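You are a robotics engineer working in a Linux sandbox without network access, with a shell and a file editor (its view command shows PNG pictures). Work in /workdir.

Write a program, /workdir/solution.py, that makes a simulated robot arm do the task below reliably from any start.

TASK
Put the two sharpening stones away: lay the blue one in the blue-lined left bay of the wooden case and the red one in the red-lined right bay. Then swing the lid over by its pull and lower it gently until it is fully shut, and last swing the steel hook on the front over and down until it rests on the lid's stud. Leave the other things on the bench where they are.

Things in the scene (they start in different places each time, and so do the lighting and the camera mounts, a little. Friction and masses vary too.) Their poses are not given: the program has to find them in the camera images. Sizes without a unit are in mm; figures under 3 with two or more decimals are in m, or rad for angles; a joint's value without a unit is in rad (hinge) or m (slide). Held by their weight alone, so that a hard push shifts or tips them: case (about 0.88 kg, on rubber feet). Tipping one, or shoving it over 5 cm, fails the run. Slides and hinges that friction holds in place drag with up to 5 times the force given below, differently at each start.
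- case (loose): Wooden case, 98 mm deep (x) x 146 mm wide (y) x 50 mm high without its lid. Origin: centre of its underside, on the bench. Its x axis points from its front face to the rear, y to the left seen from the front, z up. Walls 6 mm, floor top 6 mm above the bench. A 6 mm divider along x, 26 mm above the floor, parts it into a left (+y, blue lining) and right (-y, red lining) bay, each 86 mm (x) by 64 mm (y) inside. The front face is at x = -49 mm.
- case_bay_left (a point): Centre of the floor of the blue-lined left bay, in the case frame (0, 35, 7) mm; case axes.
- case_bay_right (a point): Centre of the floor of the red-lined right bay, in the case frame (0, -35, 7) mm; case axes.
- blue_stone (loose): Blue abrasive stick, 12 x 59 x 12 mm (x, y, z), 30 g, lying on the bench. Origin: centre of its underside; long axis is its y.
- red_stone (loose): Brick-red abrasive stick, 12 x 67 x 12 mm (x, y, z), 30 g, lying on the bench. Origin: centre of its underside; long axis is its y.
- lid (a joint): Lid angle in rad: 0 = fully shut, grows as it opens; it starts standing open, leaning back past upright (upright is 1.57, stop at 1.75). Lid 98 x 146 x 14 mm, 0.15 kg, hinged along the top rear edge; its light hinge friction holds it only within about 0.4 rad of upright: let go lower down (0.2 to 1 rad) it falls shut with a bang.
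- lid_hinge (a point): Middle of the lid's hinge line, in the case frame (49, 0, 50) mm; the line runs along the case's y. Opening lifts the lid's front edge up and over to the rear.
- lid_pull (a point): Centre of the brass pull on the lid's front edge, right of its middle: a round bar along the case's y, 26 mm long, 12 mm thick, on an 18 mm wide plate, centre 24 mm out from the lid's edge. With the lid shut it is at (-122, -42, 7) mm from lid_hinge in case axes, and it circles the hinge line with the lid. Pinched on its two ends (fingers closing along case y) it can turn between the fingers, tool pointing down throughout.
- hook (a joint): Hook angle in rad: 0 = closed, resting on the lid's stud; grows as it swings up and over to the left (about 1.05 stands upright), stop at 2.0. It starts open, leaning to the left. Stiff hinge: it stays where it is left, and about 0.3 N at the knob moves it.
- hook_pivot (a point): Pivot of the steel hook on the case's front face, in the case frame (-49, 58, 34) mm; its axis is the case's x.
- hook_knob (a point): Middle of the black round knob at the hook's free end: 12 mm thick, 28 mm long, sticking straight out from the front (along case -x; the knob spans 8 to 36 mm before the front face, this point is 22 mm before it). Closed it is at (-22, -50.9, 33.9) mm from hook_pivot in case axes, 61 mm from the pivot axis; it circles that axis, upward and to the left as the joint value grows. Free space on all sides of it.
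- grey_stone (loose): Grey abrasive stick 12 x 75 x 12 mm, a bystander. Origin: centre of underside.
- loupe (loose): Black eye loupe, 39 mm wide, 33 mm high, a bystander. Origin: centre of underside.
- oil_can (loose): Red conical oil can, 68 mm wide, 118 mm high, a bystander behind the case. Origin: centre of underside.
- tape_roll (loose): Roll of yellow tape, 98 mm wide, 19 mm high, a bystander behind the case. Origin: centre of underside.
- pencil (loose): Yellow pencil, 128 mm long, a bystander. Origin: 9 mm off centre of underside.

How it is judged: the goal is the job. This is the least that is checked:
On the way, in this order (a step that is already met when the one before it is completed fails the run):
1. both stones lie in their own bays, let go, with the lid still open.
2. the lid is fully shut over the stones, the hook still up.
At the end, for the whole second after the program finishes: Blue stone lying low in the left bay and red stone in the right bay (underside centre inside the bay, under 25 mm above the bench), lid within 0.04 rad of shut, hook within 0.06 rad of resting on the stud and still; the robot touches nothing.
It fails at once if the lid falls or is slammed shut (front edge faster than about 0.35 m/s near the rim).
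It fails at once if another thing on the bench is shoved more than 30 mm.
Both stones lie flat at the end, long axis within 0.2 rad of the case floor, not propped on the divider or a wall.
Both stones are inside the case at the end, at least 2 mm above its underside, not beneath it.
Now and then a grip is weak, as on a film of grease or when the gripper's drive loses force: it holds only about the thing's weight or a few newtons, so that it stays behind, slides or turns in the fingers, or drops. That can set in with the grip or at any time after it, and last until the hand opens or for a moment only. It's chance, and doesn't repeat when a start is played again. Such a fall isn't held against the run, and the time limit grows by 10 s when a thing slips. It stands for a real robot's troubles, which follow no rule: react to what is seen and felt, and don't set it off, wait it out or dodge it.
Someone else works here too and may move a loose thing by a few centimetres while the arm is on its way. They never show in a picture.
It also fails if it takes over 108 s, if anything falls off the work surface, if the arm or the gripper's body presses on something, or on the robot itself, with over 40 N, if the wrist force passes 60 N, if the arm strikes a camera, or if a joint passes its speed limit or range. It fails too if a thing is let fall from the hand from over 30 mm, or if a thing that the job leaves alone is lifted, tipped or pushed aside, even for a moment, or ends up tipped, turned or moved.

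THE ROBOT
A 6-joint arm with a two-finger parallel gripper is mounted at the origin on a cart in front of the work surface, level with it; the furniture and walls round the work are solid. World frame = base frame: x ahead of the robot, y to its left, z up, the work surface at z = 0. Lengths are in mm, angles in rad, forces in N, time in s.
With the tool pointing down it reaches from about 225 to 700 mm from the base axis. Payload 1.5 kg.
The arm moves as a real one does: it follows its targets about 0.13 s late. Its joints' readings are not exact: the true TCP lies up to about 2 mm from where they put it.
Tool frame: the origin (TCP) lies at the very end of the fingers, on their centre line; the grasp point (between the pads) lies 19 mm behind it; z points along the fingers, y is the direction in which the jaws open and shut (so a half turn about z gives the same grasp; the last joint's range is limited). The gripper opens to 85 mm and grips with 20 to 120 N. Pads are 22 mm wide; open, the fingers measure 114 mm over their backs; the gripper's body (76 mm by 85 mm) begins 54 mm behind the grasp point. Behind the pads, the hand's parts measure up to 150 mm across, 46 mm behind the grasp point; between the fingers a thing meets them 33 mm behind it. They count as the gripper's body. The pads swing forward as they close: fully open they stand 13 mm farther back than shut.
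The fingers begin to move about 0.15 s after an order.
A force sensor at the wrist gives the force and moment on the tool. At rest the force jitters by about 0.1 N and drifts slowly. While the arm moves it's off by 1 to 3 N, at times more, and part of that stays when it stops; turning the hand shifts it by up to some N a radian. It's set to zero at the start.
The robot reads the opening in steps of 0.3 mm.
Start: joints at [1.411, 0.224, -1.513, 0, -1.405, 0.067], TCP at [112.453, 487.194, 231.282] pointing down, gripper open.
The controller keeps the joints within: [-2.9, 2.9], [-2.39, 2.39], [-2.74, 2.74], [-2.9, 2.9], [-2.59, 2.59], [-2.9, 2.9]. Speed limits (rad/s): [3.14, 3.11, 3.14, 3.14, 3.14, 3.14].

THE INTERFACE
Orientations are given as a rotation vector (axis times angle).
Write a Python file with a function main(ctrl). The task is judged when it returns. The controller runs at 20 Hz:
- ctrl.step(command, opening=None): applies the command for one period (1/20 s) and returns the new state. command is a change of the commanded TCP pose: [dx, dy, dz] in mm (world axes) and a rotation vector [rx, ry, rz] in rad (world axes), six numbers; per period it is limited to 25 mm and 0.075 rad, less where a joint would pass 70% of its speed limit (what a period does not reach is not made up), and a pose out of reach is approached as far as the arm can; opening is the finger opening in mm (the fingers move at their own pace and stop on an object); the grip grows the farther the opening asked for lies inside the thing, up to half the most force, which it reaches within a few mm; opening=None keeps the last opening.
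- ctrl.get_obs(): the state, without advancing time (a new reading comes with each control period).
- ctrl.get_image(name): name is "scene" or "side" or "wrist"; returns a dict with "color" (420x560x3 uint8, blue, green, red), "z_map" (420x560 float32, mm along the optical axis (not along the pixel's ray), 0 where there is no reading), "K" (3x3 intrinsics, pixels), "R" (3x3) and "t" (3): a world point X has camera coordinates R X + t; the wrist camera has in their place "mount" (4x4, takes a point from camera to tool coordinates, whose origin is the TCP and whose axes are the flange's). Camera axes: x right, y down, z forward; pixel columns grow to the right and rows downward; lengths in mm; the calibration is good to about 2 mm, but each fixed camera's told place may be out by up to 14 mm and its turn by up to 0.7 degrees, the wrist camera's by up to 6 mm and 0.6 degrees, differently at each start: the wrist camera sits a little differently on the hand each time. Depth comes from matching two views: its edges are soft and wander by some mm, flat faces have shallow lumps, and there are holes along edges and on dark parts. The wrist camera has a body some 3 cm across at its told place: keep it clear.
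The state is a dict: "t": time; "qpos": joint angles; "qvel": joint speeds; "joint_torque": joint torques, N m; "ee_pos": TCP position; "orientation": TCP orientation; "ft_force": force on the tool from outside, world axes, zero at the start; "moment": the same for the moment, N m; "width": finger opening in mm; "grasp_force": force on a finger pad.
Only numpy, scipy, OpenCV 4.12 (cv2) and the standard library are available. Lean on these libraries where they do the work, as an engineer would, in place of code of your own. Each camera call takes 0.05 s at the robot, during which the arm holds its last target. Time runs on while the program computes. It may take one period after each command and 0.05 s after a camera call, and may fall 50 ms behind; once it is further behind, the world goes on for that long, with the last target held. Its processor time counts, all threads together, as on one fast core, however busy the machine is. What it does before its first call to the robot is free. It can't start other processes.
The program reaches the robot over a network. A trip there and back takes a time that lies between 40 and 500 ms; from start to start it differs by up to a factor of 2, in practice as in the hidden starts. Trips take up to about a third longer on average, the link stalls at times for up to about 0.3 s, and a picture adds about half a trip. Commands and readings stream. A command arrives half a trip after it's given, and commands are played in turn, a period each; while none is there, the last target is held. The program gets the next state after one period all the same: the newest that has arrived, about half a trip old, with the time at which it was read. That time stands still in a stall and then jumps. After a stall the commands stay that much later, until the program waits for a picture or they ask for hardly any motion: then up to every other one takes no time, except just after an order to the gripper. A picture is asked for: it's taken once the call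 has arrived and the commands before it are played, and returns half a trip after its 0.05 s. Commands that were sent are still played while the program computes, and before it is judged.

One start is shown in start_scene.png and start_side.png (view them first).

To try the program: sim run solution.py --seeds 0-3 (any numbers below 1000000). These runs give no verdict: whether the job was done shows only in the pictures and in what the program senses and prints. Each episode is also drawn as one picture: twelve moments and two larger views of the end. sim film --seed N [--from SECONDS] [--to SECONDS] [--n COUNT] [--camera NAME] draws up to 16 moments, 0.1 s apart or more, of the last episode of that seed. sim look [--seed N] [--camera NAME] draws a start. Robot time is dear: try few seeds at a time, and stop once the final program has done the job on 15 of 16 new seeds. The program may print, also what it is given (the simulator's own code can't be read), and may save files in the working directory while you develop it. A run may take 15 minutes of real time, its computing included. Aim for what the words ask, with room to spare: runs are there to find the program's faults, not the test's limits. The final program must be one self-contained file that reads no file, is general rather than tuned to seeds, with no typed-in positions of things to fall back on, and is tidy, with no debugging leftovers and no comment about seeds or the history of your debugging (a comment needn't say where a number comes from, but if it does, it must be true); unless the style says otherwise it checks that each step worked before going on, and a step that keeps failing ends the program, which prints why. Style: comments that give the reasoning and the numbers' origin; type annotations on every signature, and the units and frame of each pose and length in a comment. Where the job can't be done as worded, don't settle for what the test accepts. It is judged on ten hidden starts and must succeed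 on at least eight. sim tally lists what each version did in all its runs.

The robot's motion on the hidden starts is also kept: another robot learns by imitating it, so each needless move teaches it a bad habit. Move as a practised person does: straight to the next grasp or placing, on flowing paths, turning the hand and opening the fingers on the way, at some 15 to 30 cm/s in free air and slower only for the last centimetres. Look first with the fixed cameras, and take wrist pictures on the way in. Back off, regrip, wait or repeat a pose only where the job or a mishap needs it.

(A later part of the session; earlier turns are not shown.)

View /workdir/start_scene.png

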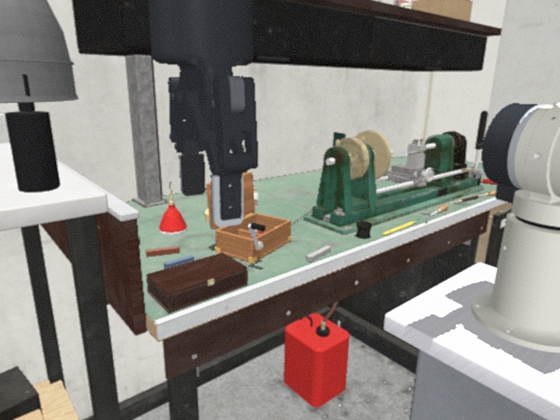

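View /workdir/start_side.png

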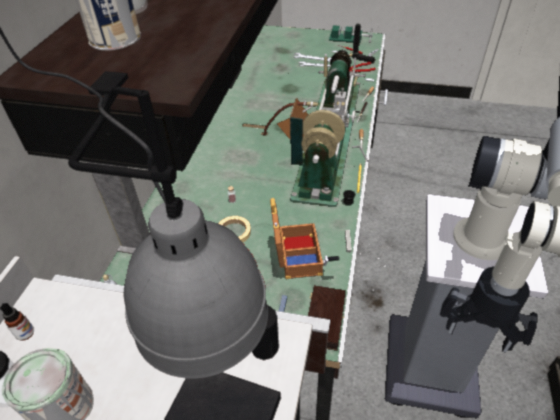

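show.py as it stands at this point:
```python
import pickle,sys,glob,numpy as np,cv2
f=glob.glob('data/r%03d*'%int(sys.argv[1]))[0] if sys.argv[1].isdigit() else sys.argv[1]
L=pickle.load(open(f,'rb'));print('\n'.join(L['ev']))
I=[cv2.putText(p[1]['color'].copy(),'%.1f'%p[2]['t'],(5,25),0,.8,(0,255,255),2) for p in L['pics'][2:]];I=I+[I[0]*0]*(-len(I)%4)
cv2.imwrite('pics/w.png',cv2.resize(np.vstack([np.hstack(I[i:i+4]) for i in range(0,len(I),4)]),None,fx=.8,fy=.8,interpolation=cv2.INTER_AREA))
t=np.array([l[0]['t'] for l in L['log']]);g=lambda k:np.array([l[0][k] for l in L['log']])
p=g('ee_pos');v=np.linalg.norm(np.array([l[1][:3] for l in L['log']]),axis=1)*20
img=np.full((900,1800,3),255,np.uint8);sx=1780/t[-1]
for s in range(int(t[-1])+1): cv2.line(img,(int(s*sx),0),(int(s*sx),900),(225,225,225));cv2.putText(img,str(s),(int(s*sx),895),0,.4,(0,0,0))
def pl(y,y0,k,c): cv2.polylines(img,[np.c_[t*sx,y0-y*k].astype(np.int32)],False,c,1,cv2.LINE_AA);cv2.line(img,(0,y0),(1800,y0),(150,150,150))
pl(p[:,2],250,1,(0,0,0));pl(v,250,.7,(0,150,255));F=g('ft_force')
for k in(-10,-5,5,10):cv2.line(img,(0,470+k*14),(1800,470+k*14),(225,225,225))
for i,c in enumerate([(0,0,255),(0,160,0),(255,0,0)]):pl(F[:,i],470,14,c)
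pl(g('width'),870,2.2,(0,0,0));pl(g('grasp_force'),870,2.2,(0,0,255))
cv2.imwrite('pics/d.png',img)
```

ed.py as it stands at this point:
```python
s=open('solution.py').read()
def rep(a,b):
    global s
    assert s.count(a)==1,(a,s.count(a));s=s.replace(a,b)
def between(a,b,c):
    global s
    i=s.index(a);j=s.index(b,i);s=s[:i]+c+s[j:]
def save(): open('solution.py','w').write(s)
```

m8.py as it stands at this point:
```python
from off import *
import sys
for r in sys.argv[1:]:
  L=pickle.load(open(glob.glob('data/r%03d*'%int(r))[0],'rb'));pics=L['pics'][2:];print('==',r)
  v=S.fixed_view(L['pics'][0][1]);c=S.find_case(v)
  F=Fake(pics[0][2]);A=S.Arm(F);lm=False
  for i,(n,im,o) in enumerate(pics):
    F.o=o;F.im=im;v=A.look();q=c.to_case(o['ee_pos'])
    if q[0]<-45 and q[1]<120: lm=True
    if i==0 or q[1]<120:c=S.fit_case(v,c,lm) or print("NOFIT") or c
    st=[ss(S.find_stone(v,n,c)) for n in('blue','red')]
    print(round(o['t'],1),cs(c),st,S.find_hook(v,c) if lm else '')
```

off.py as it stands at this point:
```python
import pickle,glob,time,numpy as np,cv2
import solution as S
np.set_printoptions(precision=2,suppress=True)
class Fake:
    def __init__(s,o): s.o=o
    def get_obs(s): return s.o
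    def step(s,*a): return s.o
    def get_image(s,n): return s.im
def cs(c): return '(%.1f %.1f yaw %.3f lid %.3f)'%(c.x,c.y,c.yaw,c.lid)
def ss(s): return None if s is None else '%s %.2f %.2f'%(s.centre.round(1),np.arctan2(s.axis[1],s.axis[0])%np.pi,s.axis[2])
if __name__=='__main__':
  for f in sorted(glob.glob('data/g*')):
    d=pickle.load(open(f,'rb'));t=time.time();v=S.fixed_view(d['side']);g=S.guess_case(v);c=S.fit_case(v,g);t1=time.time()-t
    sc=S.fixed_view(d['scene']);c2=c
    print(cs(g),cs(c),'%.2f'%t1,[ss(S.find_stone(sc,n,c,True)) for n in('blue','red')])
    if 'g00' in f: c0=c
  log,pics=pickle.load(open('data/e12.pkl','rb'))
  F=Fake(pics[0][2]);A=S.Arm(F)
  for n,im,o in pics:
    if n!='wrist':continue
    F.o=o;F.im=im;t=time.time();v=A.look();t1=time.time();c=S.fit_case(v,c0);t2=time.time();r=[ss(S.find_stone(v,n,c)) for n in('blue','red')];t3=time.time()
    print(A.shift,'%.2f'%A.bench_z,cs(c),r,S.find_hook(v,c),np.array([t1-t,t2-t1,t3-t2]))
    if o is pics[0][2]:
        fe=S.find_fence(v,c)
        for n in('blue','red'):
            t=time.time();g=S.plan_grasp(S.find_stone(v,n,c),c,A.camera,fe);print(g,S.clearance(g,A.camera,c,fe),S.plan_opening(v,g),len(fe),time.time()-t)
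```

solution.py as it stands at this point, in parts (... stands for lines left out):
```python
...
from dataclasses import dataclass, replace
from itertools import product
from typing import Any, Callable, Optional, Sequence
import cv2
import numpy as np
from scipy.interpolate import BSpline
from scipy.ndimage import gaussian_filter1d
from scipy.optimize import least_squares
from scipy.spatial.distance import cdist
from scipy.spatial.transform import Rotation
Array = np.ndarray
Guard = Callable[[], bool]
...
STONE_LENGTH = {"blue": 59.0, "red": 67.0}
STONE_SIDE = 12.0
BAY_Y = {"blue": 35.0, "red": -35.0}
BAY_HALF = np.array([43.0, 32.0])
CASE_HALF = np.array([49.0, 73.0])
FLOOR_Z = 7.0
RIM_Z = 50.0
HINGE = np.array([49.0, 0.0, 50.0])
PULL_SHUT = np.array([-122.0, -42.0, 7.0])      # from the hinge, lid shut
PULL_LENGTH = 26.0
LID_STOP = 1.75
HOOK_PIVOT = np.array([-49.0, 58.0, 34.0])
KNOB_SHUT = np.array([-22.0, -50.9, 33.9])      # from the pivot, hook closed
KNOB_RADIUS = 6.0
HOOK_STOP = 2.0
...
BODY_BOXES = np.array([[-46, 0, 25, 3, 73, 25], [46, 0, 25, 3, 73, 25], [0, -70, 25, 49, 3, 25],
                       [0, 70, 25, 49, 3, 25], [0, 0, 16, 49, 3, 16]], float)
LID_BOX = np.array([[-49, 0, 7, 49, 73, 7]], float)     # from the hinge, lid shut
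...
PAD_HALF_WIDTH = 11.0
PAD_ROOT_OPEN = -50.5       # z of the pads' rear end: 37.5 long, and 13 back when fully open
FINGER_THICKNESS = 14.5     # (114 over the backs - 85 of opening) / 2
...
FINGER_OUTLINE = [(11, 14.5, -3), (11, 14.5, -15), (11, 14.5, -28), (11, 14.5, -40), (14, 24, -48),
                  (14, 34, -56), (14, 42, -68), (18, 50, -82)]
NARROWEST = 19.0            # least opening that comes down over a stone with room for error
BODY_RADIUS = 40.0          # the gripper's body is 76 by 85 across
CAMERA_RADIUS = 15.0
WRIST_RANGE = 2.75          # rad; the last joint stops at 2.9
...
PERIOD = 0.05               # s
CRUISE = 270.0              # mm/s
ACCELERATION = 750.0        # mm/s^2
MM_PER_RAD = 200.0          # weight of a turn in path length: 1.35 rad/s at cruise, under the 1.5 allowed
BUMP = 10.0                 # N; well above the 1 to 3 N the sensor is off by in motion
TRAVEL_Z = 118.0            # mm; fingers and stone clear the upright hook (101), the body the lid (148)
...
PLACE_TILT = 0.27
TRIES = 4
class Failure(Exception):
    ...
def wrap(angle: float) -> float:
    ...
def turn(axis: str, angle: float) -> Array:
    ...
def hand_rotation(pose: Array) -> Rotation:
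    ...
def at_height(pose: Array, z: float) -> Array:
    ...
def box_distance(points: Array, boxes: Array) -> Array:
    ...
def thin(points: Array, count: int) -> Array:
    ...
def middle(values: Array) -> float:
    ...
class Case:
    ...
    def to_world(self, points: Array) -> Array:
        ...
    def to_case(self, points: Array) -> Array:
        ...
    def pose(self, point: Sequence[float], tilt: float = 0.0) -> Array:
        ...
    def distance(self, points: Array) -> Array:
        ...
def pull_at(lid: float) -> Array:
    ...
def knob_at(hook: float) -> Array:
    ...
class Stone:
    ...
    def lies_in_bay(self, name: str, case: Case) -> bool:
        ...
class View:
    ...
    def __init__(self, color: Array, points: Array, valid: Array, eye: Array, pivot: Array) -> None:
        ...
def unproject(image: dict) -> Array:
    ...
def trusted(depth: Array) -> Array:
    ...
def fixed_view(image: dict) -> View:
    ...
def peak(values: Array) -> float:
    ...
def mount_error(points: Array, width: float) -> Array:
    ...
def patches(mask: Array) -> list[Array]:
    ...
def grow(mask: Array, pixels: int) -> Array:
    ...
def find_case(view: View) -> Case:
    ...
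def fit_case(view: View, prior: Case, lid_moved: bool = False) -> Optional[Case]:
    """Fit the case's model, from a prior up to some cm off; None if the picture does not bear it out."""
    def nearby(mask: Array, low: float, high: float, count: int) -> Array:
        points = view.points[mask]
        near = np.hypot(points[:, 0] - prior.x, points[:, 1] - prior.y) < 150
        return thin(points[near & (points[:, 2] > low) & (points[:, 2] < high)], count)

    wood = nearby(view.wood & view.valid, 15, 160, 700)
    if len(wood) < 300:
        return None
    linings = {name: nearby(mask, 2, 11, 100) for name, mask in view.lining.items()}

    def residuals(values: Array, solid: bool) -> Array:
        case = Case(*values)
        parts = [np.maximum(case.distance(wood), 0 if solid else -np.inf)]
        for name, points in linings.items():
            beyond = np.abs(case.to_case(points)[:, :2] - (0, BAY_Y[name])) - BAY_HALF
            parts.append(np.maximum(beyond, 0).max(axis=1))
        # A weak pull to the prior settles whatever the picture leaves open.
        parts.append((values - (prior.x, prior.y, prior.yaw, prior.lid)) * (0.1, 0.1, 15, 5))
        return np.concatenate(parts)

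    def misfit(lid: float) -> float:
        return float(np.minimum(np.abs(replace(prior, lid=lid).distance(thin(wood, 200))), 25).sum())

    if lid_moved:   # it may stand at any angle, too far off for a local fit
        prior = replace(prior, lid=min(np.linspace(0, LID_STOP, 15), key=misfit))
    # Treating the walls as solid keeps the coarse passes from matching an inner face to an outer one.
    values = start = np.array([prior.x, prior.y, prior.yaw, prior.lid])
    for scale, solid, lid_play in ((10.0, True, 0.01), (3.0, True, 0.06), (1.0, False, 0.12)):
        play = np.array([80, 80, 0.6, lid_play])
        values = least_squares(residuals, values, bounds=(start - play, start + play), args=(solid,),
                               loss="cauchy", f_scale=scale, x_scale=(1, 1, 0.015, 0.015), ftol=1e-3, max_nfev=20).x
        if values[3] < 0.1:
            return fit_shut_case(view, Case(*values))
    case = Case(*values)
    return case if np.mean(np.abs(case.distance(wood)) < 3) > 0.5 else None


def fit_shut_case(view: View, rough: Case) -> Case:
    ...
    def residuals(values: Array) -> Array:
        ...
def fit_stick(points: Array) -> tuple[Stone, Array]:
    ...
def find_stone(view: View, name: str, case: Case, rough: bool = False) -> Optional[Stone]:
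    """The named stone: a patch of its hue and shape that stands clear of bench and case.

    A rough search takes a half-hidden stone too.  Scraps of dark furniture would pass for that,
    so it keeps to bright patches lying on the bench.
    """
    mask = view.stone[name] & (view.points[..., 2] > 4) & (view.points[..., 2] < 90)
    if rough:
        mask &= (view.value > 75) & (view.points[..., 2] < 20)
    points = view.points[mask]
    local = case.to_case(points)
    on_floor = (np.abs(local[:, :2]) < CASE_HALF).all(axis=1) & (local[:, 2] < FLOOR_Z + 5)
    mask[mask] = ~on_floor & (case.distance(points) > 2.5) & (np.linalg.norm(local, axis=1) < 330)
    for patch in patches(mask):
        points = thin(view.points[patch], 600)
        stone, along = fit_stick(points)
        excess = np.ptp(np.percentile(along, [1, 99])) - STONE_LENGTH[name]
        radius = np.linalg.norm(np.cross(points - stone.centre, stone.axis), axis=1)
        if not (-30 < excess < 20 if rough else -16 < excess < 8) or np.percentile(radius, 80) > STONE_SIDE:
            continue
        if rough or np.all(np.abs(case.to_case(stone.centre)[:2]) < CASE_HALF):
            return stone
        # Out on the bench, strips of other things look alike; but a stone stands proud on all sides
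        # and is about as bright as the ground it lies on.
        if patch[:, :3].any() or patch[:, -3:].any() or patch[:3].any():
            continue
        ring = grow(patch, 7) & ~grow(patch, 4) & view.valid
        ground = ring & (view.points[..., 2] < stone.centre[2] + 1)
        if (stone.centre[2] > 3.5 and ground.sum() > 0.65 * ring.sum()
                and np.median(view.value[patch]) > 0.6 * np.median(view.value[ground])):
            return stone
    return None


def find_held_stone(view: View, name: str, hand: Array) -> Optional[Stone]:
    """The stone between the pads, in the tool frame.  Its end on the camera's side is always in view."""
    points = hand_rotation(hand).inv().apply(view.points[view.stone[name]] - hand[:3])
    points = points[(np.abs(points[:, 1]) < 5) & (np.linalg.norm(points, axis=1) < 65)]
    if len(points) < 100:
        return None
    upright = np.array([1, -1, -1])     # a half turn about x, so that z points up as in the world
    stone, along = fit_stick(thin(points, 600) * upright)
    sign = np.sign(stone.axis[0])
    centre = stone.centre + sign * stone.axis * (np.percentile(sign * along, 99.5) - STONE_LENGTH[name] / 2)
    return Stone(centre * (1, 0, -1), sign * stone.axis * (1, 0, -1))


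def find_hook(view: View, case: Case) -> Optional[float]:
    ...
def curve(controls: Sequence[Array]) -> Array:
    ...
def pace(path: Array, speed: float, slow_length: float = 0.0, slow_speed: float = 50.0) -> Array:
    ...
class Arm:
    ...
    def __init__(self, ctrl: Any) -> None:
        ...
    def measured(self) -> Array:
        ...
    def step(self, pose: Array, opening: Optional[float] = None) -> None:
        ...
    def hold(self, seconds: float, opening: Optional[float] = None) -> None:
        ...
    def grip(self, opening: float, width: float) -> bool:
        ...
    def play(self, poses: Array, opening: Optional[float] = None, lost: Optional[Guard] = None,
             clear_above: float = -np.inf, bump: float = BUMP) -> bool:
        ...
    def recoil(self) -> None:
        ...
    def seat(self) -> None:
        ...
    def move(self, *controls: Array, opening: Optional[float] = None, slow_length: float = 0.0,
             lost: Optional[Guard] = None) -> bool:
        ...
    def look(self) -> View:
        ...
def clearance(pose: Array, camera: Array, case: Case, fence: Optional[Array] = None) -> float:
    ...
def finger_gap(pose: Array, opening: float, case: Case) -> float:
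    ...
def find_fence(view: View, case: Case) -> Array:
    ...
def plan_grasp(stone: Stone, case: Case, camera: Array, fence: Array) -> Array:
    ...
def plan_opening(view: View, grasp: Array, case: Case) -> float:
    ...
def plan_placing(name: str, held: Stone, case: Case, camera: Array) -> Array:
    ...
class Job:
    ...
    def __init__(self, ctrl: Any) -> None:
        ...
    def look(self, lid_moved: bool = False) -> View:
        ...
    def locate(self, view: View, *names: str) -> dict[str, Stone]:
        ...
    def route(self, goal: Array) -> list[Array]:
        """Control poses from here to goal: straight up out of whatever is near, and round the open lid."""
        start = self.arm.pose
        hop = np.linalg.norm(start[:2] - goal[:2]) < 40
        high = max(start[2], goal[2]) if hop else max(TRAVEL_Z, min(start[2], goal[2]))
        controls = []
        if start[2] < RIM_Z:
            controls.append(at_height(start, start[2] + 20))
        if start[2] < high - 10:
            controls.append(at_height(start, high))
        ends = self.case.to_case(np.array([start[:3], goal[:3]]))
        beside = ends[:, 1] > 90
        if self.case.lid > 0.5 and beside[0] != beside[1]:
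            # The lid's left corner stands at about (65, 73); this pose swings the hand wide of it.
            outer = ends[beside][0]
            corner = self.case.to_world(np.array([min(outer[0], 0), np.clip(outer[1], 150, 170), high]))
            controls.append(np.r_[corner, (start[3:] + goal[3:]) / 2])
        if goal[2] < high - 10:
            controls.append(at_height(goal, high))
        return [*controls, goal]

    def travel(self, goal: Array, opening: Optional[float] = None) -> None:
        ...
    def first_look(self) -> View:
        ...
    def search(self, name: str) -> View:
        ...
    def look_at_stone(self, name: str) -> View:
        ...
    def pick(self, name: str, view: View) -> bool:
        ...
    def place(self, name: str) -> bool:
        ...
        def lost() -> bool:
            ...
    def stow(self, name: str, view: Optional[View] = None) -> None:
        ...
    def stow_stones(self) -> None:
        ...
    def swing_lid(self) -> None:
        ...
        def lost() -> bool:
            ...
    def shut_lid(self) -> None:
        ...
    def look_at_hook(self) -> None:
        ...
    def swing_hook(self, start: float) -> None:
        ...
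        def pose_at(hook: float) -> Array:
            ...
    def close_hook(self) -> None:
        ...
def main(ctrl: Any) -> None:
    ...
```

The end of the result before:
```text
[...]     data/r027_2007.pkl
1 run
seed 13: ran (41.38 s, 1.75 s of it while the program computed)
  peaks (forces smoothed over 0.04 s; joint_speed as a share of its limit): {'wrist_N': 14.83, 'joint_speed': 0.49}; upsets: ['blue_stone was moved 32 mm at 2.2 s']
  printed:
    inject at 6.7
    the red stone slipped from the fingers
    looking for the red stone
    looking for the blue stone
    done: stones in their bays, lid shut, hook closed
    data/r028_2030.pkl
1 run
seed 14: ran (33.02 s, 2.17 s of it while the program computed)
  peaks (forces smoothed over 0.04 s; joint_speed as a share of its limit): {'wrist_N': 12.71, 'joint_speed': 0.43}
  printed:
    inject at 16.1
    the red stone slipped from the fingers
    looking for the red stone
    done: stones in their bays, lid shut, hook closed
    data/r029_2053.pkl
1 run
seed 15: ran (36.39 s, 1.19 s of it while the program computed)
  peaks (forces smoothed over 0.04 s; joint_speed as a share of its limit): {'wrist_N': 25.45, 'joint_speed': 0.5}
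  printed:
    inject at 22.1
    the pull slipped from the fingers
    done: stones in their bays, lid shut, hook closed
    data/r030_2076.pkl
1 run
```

```bash
cd /workdir; python3 show.py 27 | sed -n 8,18p; python3 show.py 29 | tail -12;  python3 show.py 30 | tail -8; cp pics/d.png pics/d2.png; echo; python3 show.py 28
```

View /workdir/pics/w.png

View /workdir/pics/d2.png

```text
  2.7 find_stone red [501.4 332.7   6.5] h1.59 s0.01
  2.7 plan_grasp gap 23 [501.35 332.69   4.     1.59   0.09]
  2.7 plan_opening  46.000
  8.1 fit_case  case 480.5 184.2 yaw 0.108 lid 1.664
  8.1 find_stone red [475.7 317.7   6.4] h0.51 s-0.00
  8.1 plan_grasp gap 35 [475.71 317.67   5.88   0.51   0.27]
  9.7 find_stone red [474.1 318.4   6.6] h0.53 s0.01
  9.7 plan_grasp gap 36 [474.06 318.39   5.99   0.53   0.27]
  9.7 plan_opening  46.000
 13.6 fit_case  case 482.2 185.8 yaw 0.114 lid 1.666
 13.6 find_held_stone red [-0.8 -0.  -0.7] h0.00 s0.27
 12.0 plan_opening  46.000
 16.4 fit_case  case 499.5 150.6 yaw 0.320 lid 1.725
 16.4 find_held_stone red [-27.2  -0.   35.7] h0.00 s0.90
 18.5 fit_case  case 498.3 149.7 yaw 0.317 lid 1.727
 18.5 find_stone red [502.7 109.5  12.6] h0.02 s0.00
 20.3 fit_case  case 499.5 150.5 yaw 0.317 lid 1.730
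 20.3 find_stone blue [490.7 180.5  12.7] h0.32 s0.00
 20.3 find_stone red [504.3 109.8  12.8] h0.02 s0.00
 26.4 fit_case  case 499.3 151.6 yaw 0.324 lid 0.000
 26.4 find_hook  1.908
 31.1 fit_case  case 499.8 151.1 yaw 0.328 lid -0.002
 31.1 find_hook  0.011
 20.2 fit_case  case 495.5 178.5 yaw 0.074 lid 1.657
 20.2 find_stone blue [494.4 208.9  12.7] h0.10 s-0.01
 20.2 find_stone red [499.  145.9  12.8] h0.08 s-0.00
 24.0 fit_case  case 495.3 177.6 yaw 0.073 lid 1.668
 29.9 fit_case  case 495.8 177.4 yaw 0.063 lid -0.001
 29.9 find_hook  1.622
 34.3 fit_case  case 496.1 177.3 yaw 0.066 lid -0.001
 34.3 find_hook  0.005

  0.0 fit_case  case 504.9 178.8 yaw 0.148 lid 1.694
  0.0 find_stone blue [567.5 352.9   4.7] h1.41 s-0.10
  0.0 find_stone red [490.6 348.7   4.9] h1.83 s0.05
  2.9 mount_error  [-0.85  3.   -3.8 ]
  2.9 fit_case  case 499.6 180.2 yaw 0.138 lid 1.694
  2.9 find_stone blue None
  2.9 find_stone red [497.6 357.8   6.5] h1.79 s0.00
  2.9 find_stone red [497.6 357.8   6.5] h1.79 s0.00
  2.9 plan_grasp gap 32 [497.65 357.84   5.91   1.79   0.27]
  2.9 plan_opening  46.000
  9.1 fit_case  case 499.2 178.9 yaw 0.137 lid 1.704
  9.1 find_stone red [485.4 313.3   6.3] h1.71 s0.00
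  9.1 plan_grasp gap 21 [485.4  313.26   5.78   1.71   0.27]
 11.6 find_stone red [484.5 314.5   6.5] h1.71 s0.01
 11.6 plan_grasp gap 22 [484.47 314.46   5.9    1.71   0.27]
 11.6 plan_opening  46.000
 16.2 fit_case  case 500.6 179.1 yaw 0.136 lid 1.703
 16.2 find_held_stone red [-0.1 -0.  -0.2] h0.00 s0.27
 16.2 plan_placing gap 14 [505.07 147.44  15.1    0.14   0.27]
 19.8 fit_case  case 499.4 179.9 yaw 0.140 lid 1.703
 19.8 find_stone blue [561.3 330.9   6.5] h1.21 s0.01
 19.8 plan_grasp gap 17 [561.34 330.91   3.96   1.21   0.09]
 21.8 find_stone blue [561.5 332.8   6.4] h1.21 s0.01
 21.8 plan_grasp gap 19 [561.54 332.82   3.93   1.21   0.09]
 21.8 plan_opening  46.000
 25.9 fit_case  case 500.7 178.6 yaw 0.135 lid 1.701
 25.9 find_held_stone blue [-1.5 -0.  -2.7] h0.00 s0.11
 25.9 plan_placing gap 15 [498.19 210.58  16.23   0.14   0.22]
 29.1 fit_case  case 500.3 180.5 yaw 0.141 lid 1.706
 29.1 find_stone blue [497.6 211.2  12.8] h0.15 s0.00
 29.1 find_stone red [506.6 148.3  12.7] h0.13 s0.00
 35.1 fit_case  case 501.0 180.5 yaw 0.133 lid 0.001
 35.1 find_hook  1.606
 39.4 fit_case  case 501.3 180.6 yaw 0.134 lid -0.001
 39.4 find_hook  0.001
```

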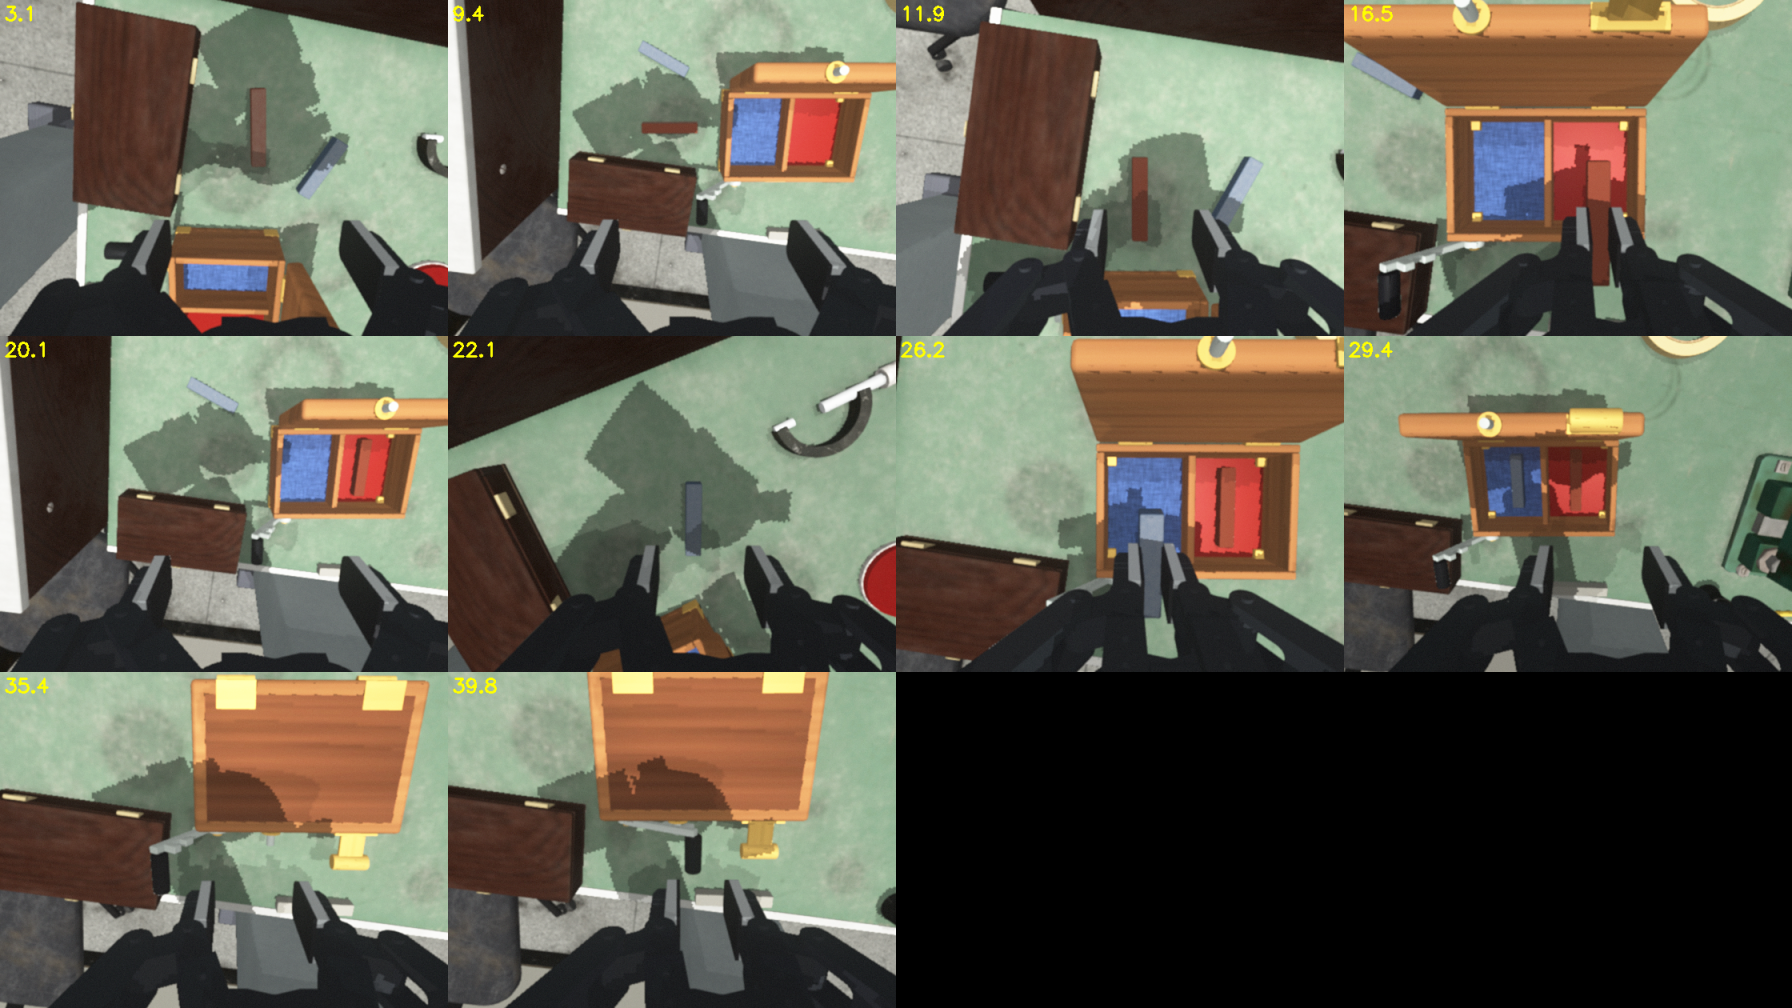

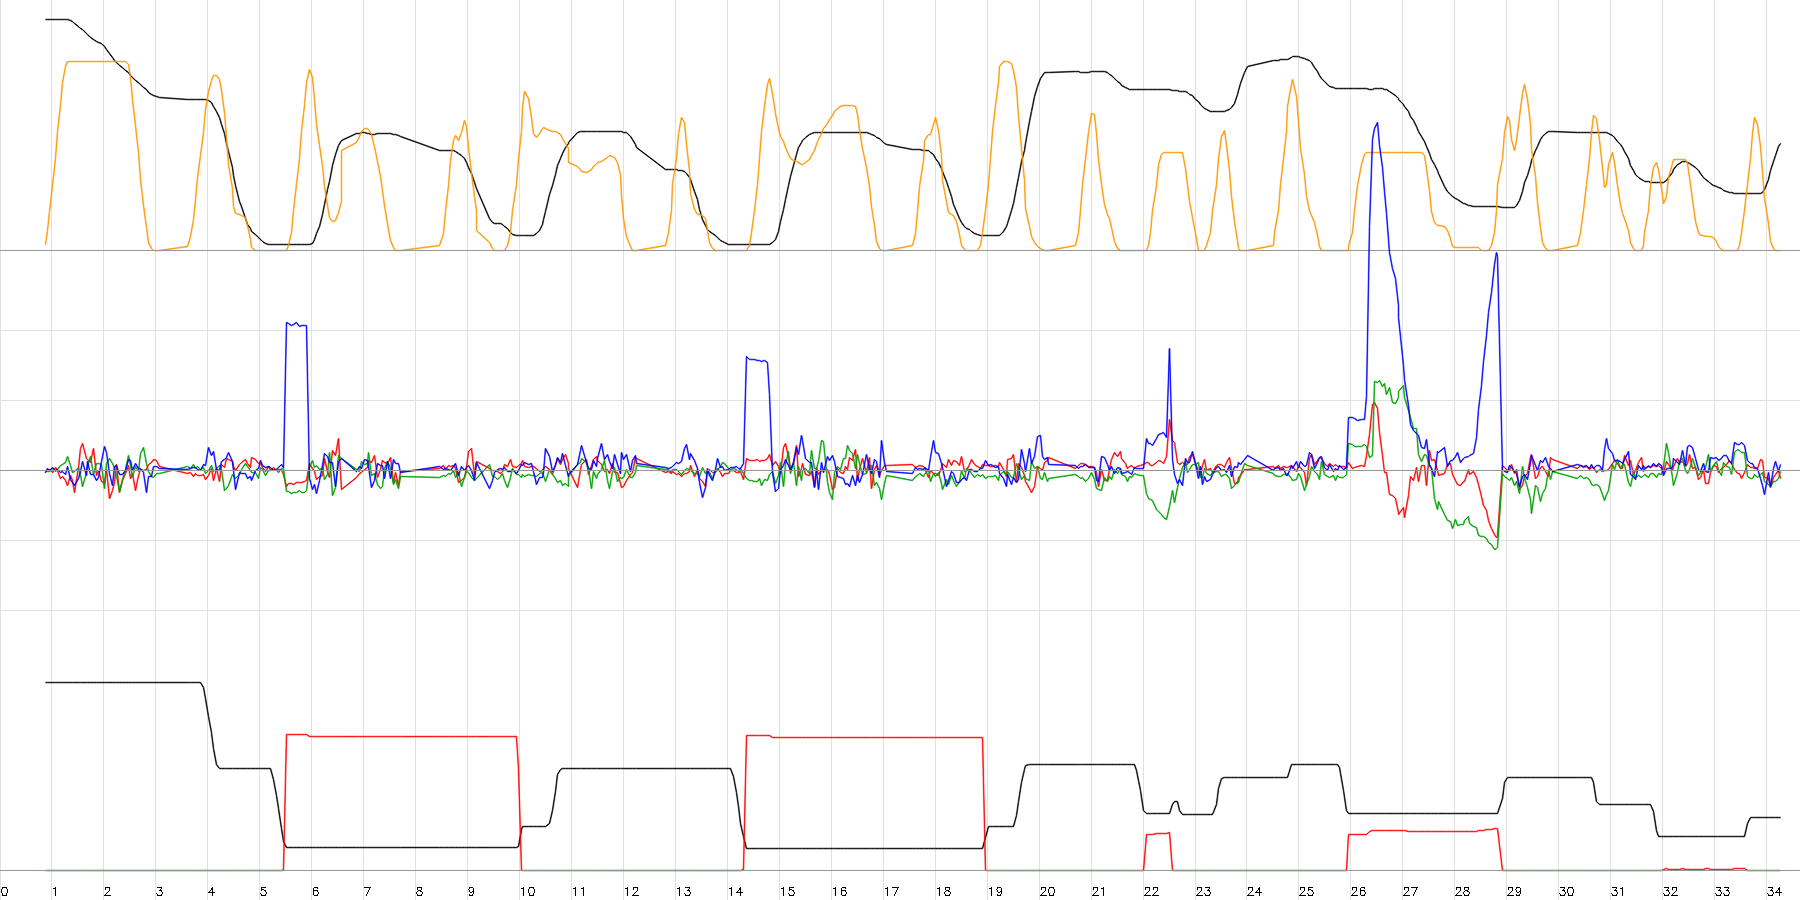

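```bash
cd /workdir; python3 - <<'E'
from ed import *
between("        # Out on the bench, strips","    return None\n",'''        # Outside the case, edges of other things look alike.  But a stone is whole in the picture and
        # stands proud on all sides; and if it lies on top of something, it is the brighter of the two.
        if patch[:, :3].any() or patch[:, -3:].any() or patch[:3].any():
            continue
        ring = grow(patch, 7) & ~grow(patch, 4) & view.valid
        ground = ring & (view.points[..., 2] < stone.centre[2] + 1)
        if stone.centre[2] < 3.5 or ground.sum() <= 0.65 * ring.sum():
            continue
        if stone.centre[2] < 16 or np.median(view.value[patch]) > 0.6 * np.median(view.value[ground]):
            return stone
''')
rep('''    return Stone(centre * (1, 0, -1), sign * stone.axis * (1, 0, -1))''','''    if np.linalg.norm(np.cross(centre - (0, 0, 8), stone.axis)) > 15:   # it misses the pads: it is falling
        return None
    return Stone(centre * (1, 0, -1), sign * stone.axis * (1, 0, -1))''')
rep('''            controls.append(np.r_[corner, (start[3:] + goal[3:]) / 2])
''','''            before, after = np.linalg.norm(corner[:2] - [start[:2], goal[:2]], axis=1)
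            controls.append(np.r_[corner, (after * start[3:] + before * goal[3:]) / (before + after)])
''')
save()
E
OMP_NUM_THREADS=1 python3 m8.py 28 | head -4
cat > sweep.py <<'E'
from off import *
rng=np.random.default_rng(0);cam=np.array([78.8,-10.8,-143.2]);fence=np.c_[np.arange(380,800,5.),np.full(84,446.)]
class J(S.Job):
    def __init__(s): s.arm=type('A',(),{})()
res=[];j=J()
for k in range(150):
    c=S.Case(rng.uniform(474,505),rng.uniform(138,192),rng.uniform(.04,.38),rng.uniform(1.64,1.75));j.case=c
    p=np.array([rng.choice([502,574])+rng.uniform(-10,10),rng.uniform(322,364),6]);h=1.57+rng.uniform(-.38,.38)
    if k%3==0:a=rng.uniform(0,6.28);p[:2]+=30*np.array([np.cos(a),np.sin(a)])
    st=S.Stone(p,np.array([np.cos(h),np.sin(h),0]));name=rng.choice(['blue','red'])
    try:g=S.plan_grasp(st,c,cam,fence)
    except S.Failure: print('fail',cs(c),p,h);continue
    R=S.hand_rotation(g).inv();held=S.Stone(R.apply(p-g[:3]),R.apply(st.axis)*np.sign(R.apply(st.axis)[0]))
    pl=S.plan_placing(name,held,c,cam);hov=c.pose((-20,S.BAY_Y[name],100),S.PLACE_TILT)
    def ev(a,ctl,op,stone=False):
        P=S.curve([a,*ctl])[::5];knob=c.to_world(np.array([S.knob_at(x)+[d,0,0] for x in(1.4,1.6,1.9) for d in(-14,0,14)]))
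        m=[min(S.clearance(q,cam,c,fence) for q in P),min(S.finger_gap(q,op if q[2]>60 else min(op,20),c) for q in P)]
        pts=lambda q:S.hand_rotation(q).apply(held.centre+np.outer([-33,0,33],held.axis))+q[:3]
        m.append(min(min(c.distance(pts(q)).min(),S.cdist(pts(q),knob).min()-6) for q in P)-6 if stone else 99);return m
    j.arm.pose=g;r=ev(g,j.route(hov),12,True)
    r+=ev(hov,[S.at_height(pl,pl[2]+70),S.at_height(pl,pl[2]+40),pl],12,True)
    j.arm.pose=pl;r+=ev(pl,j.route(S.at_height(g,g[2]+75)),46)[:2]
    r+=ev(pl,j.route(c.pose((0,-42,180))),48)[:2]
    res.append(r+[g[4],abs(S.hand_rotation(pl).apply(held.axis)[2]),g[3]])
res=np.array(res);print('carry(hand,finger,stone) place(h,f,s) back(h,f) topull(h,f) tilt slope yaw')
for q in(0,2,10,50,100):print(q,np.percentile(res,q,axis=0))
E
OMP_NUM_THREADS=1 python3 sweep.py
```

```text
== 28
3.1 (499.6 180.2 yaw 0.138 lid 1.694) ['[560.8 331.8   6.4] 1.23 -0.00', '[497.6 357.8   6.5] 1.79 0.00'] 
9.4 (499.2 178.9 yaw 0.137 lid 1.704) ['[561.4 330.    6.5] 1.21 0.00', '[485.4 313.3   6.3] 1.71 0.00'] 
11.9 (499.2 178.9 yaw 0.137 lid 1.704) ['[560.6 332.9   6.3] 1.22 0.00', '[484.5 314.5   6.5] 1.71 0.01'] 
carry(hand,finger,stone) place(h,f,s) back(h,f) topull(h,f) tilt slope yaw
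0 [ 14.18  -6.34 -12.99  13.27   8.45   3.97  13.26  -6.73  13.26   4.5
   0.     0.     1.2 ]
2 [16.03 11.38  5.65 13.5   8.5   3.98 13.38  4.5  13.38  4.5   0.    0.
  1.22]
10 [17.67 25.71 18.76 14.23  8.5   4.   13.73  4.5  13.73  4.5   0.05  0.
  1.29]
50 [22.53 42.33 22.03 16.93  8.5   4.   15.25  4.5  15.25  4.5   0.27  0.01
  1.59]
100 [50.84 53.89 33.12 29.01  8.5   4.08 24.51  4.5  26.44  4.5   0.27  0.32
  1.95]
```

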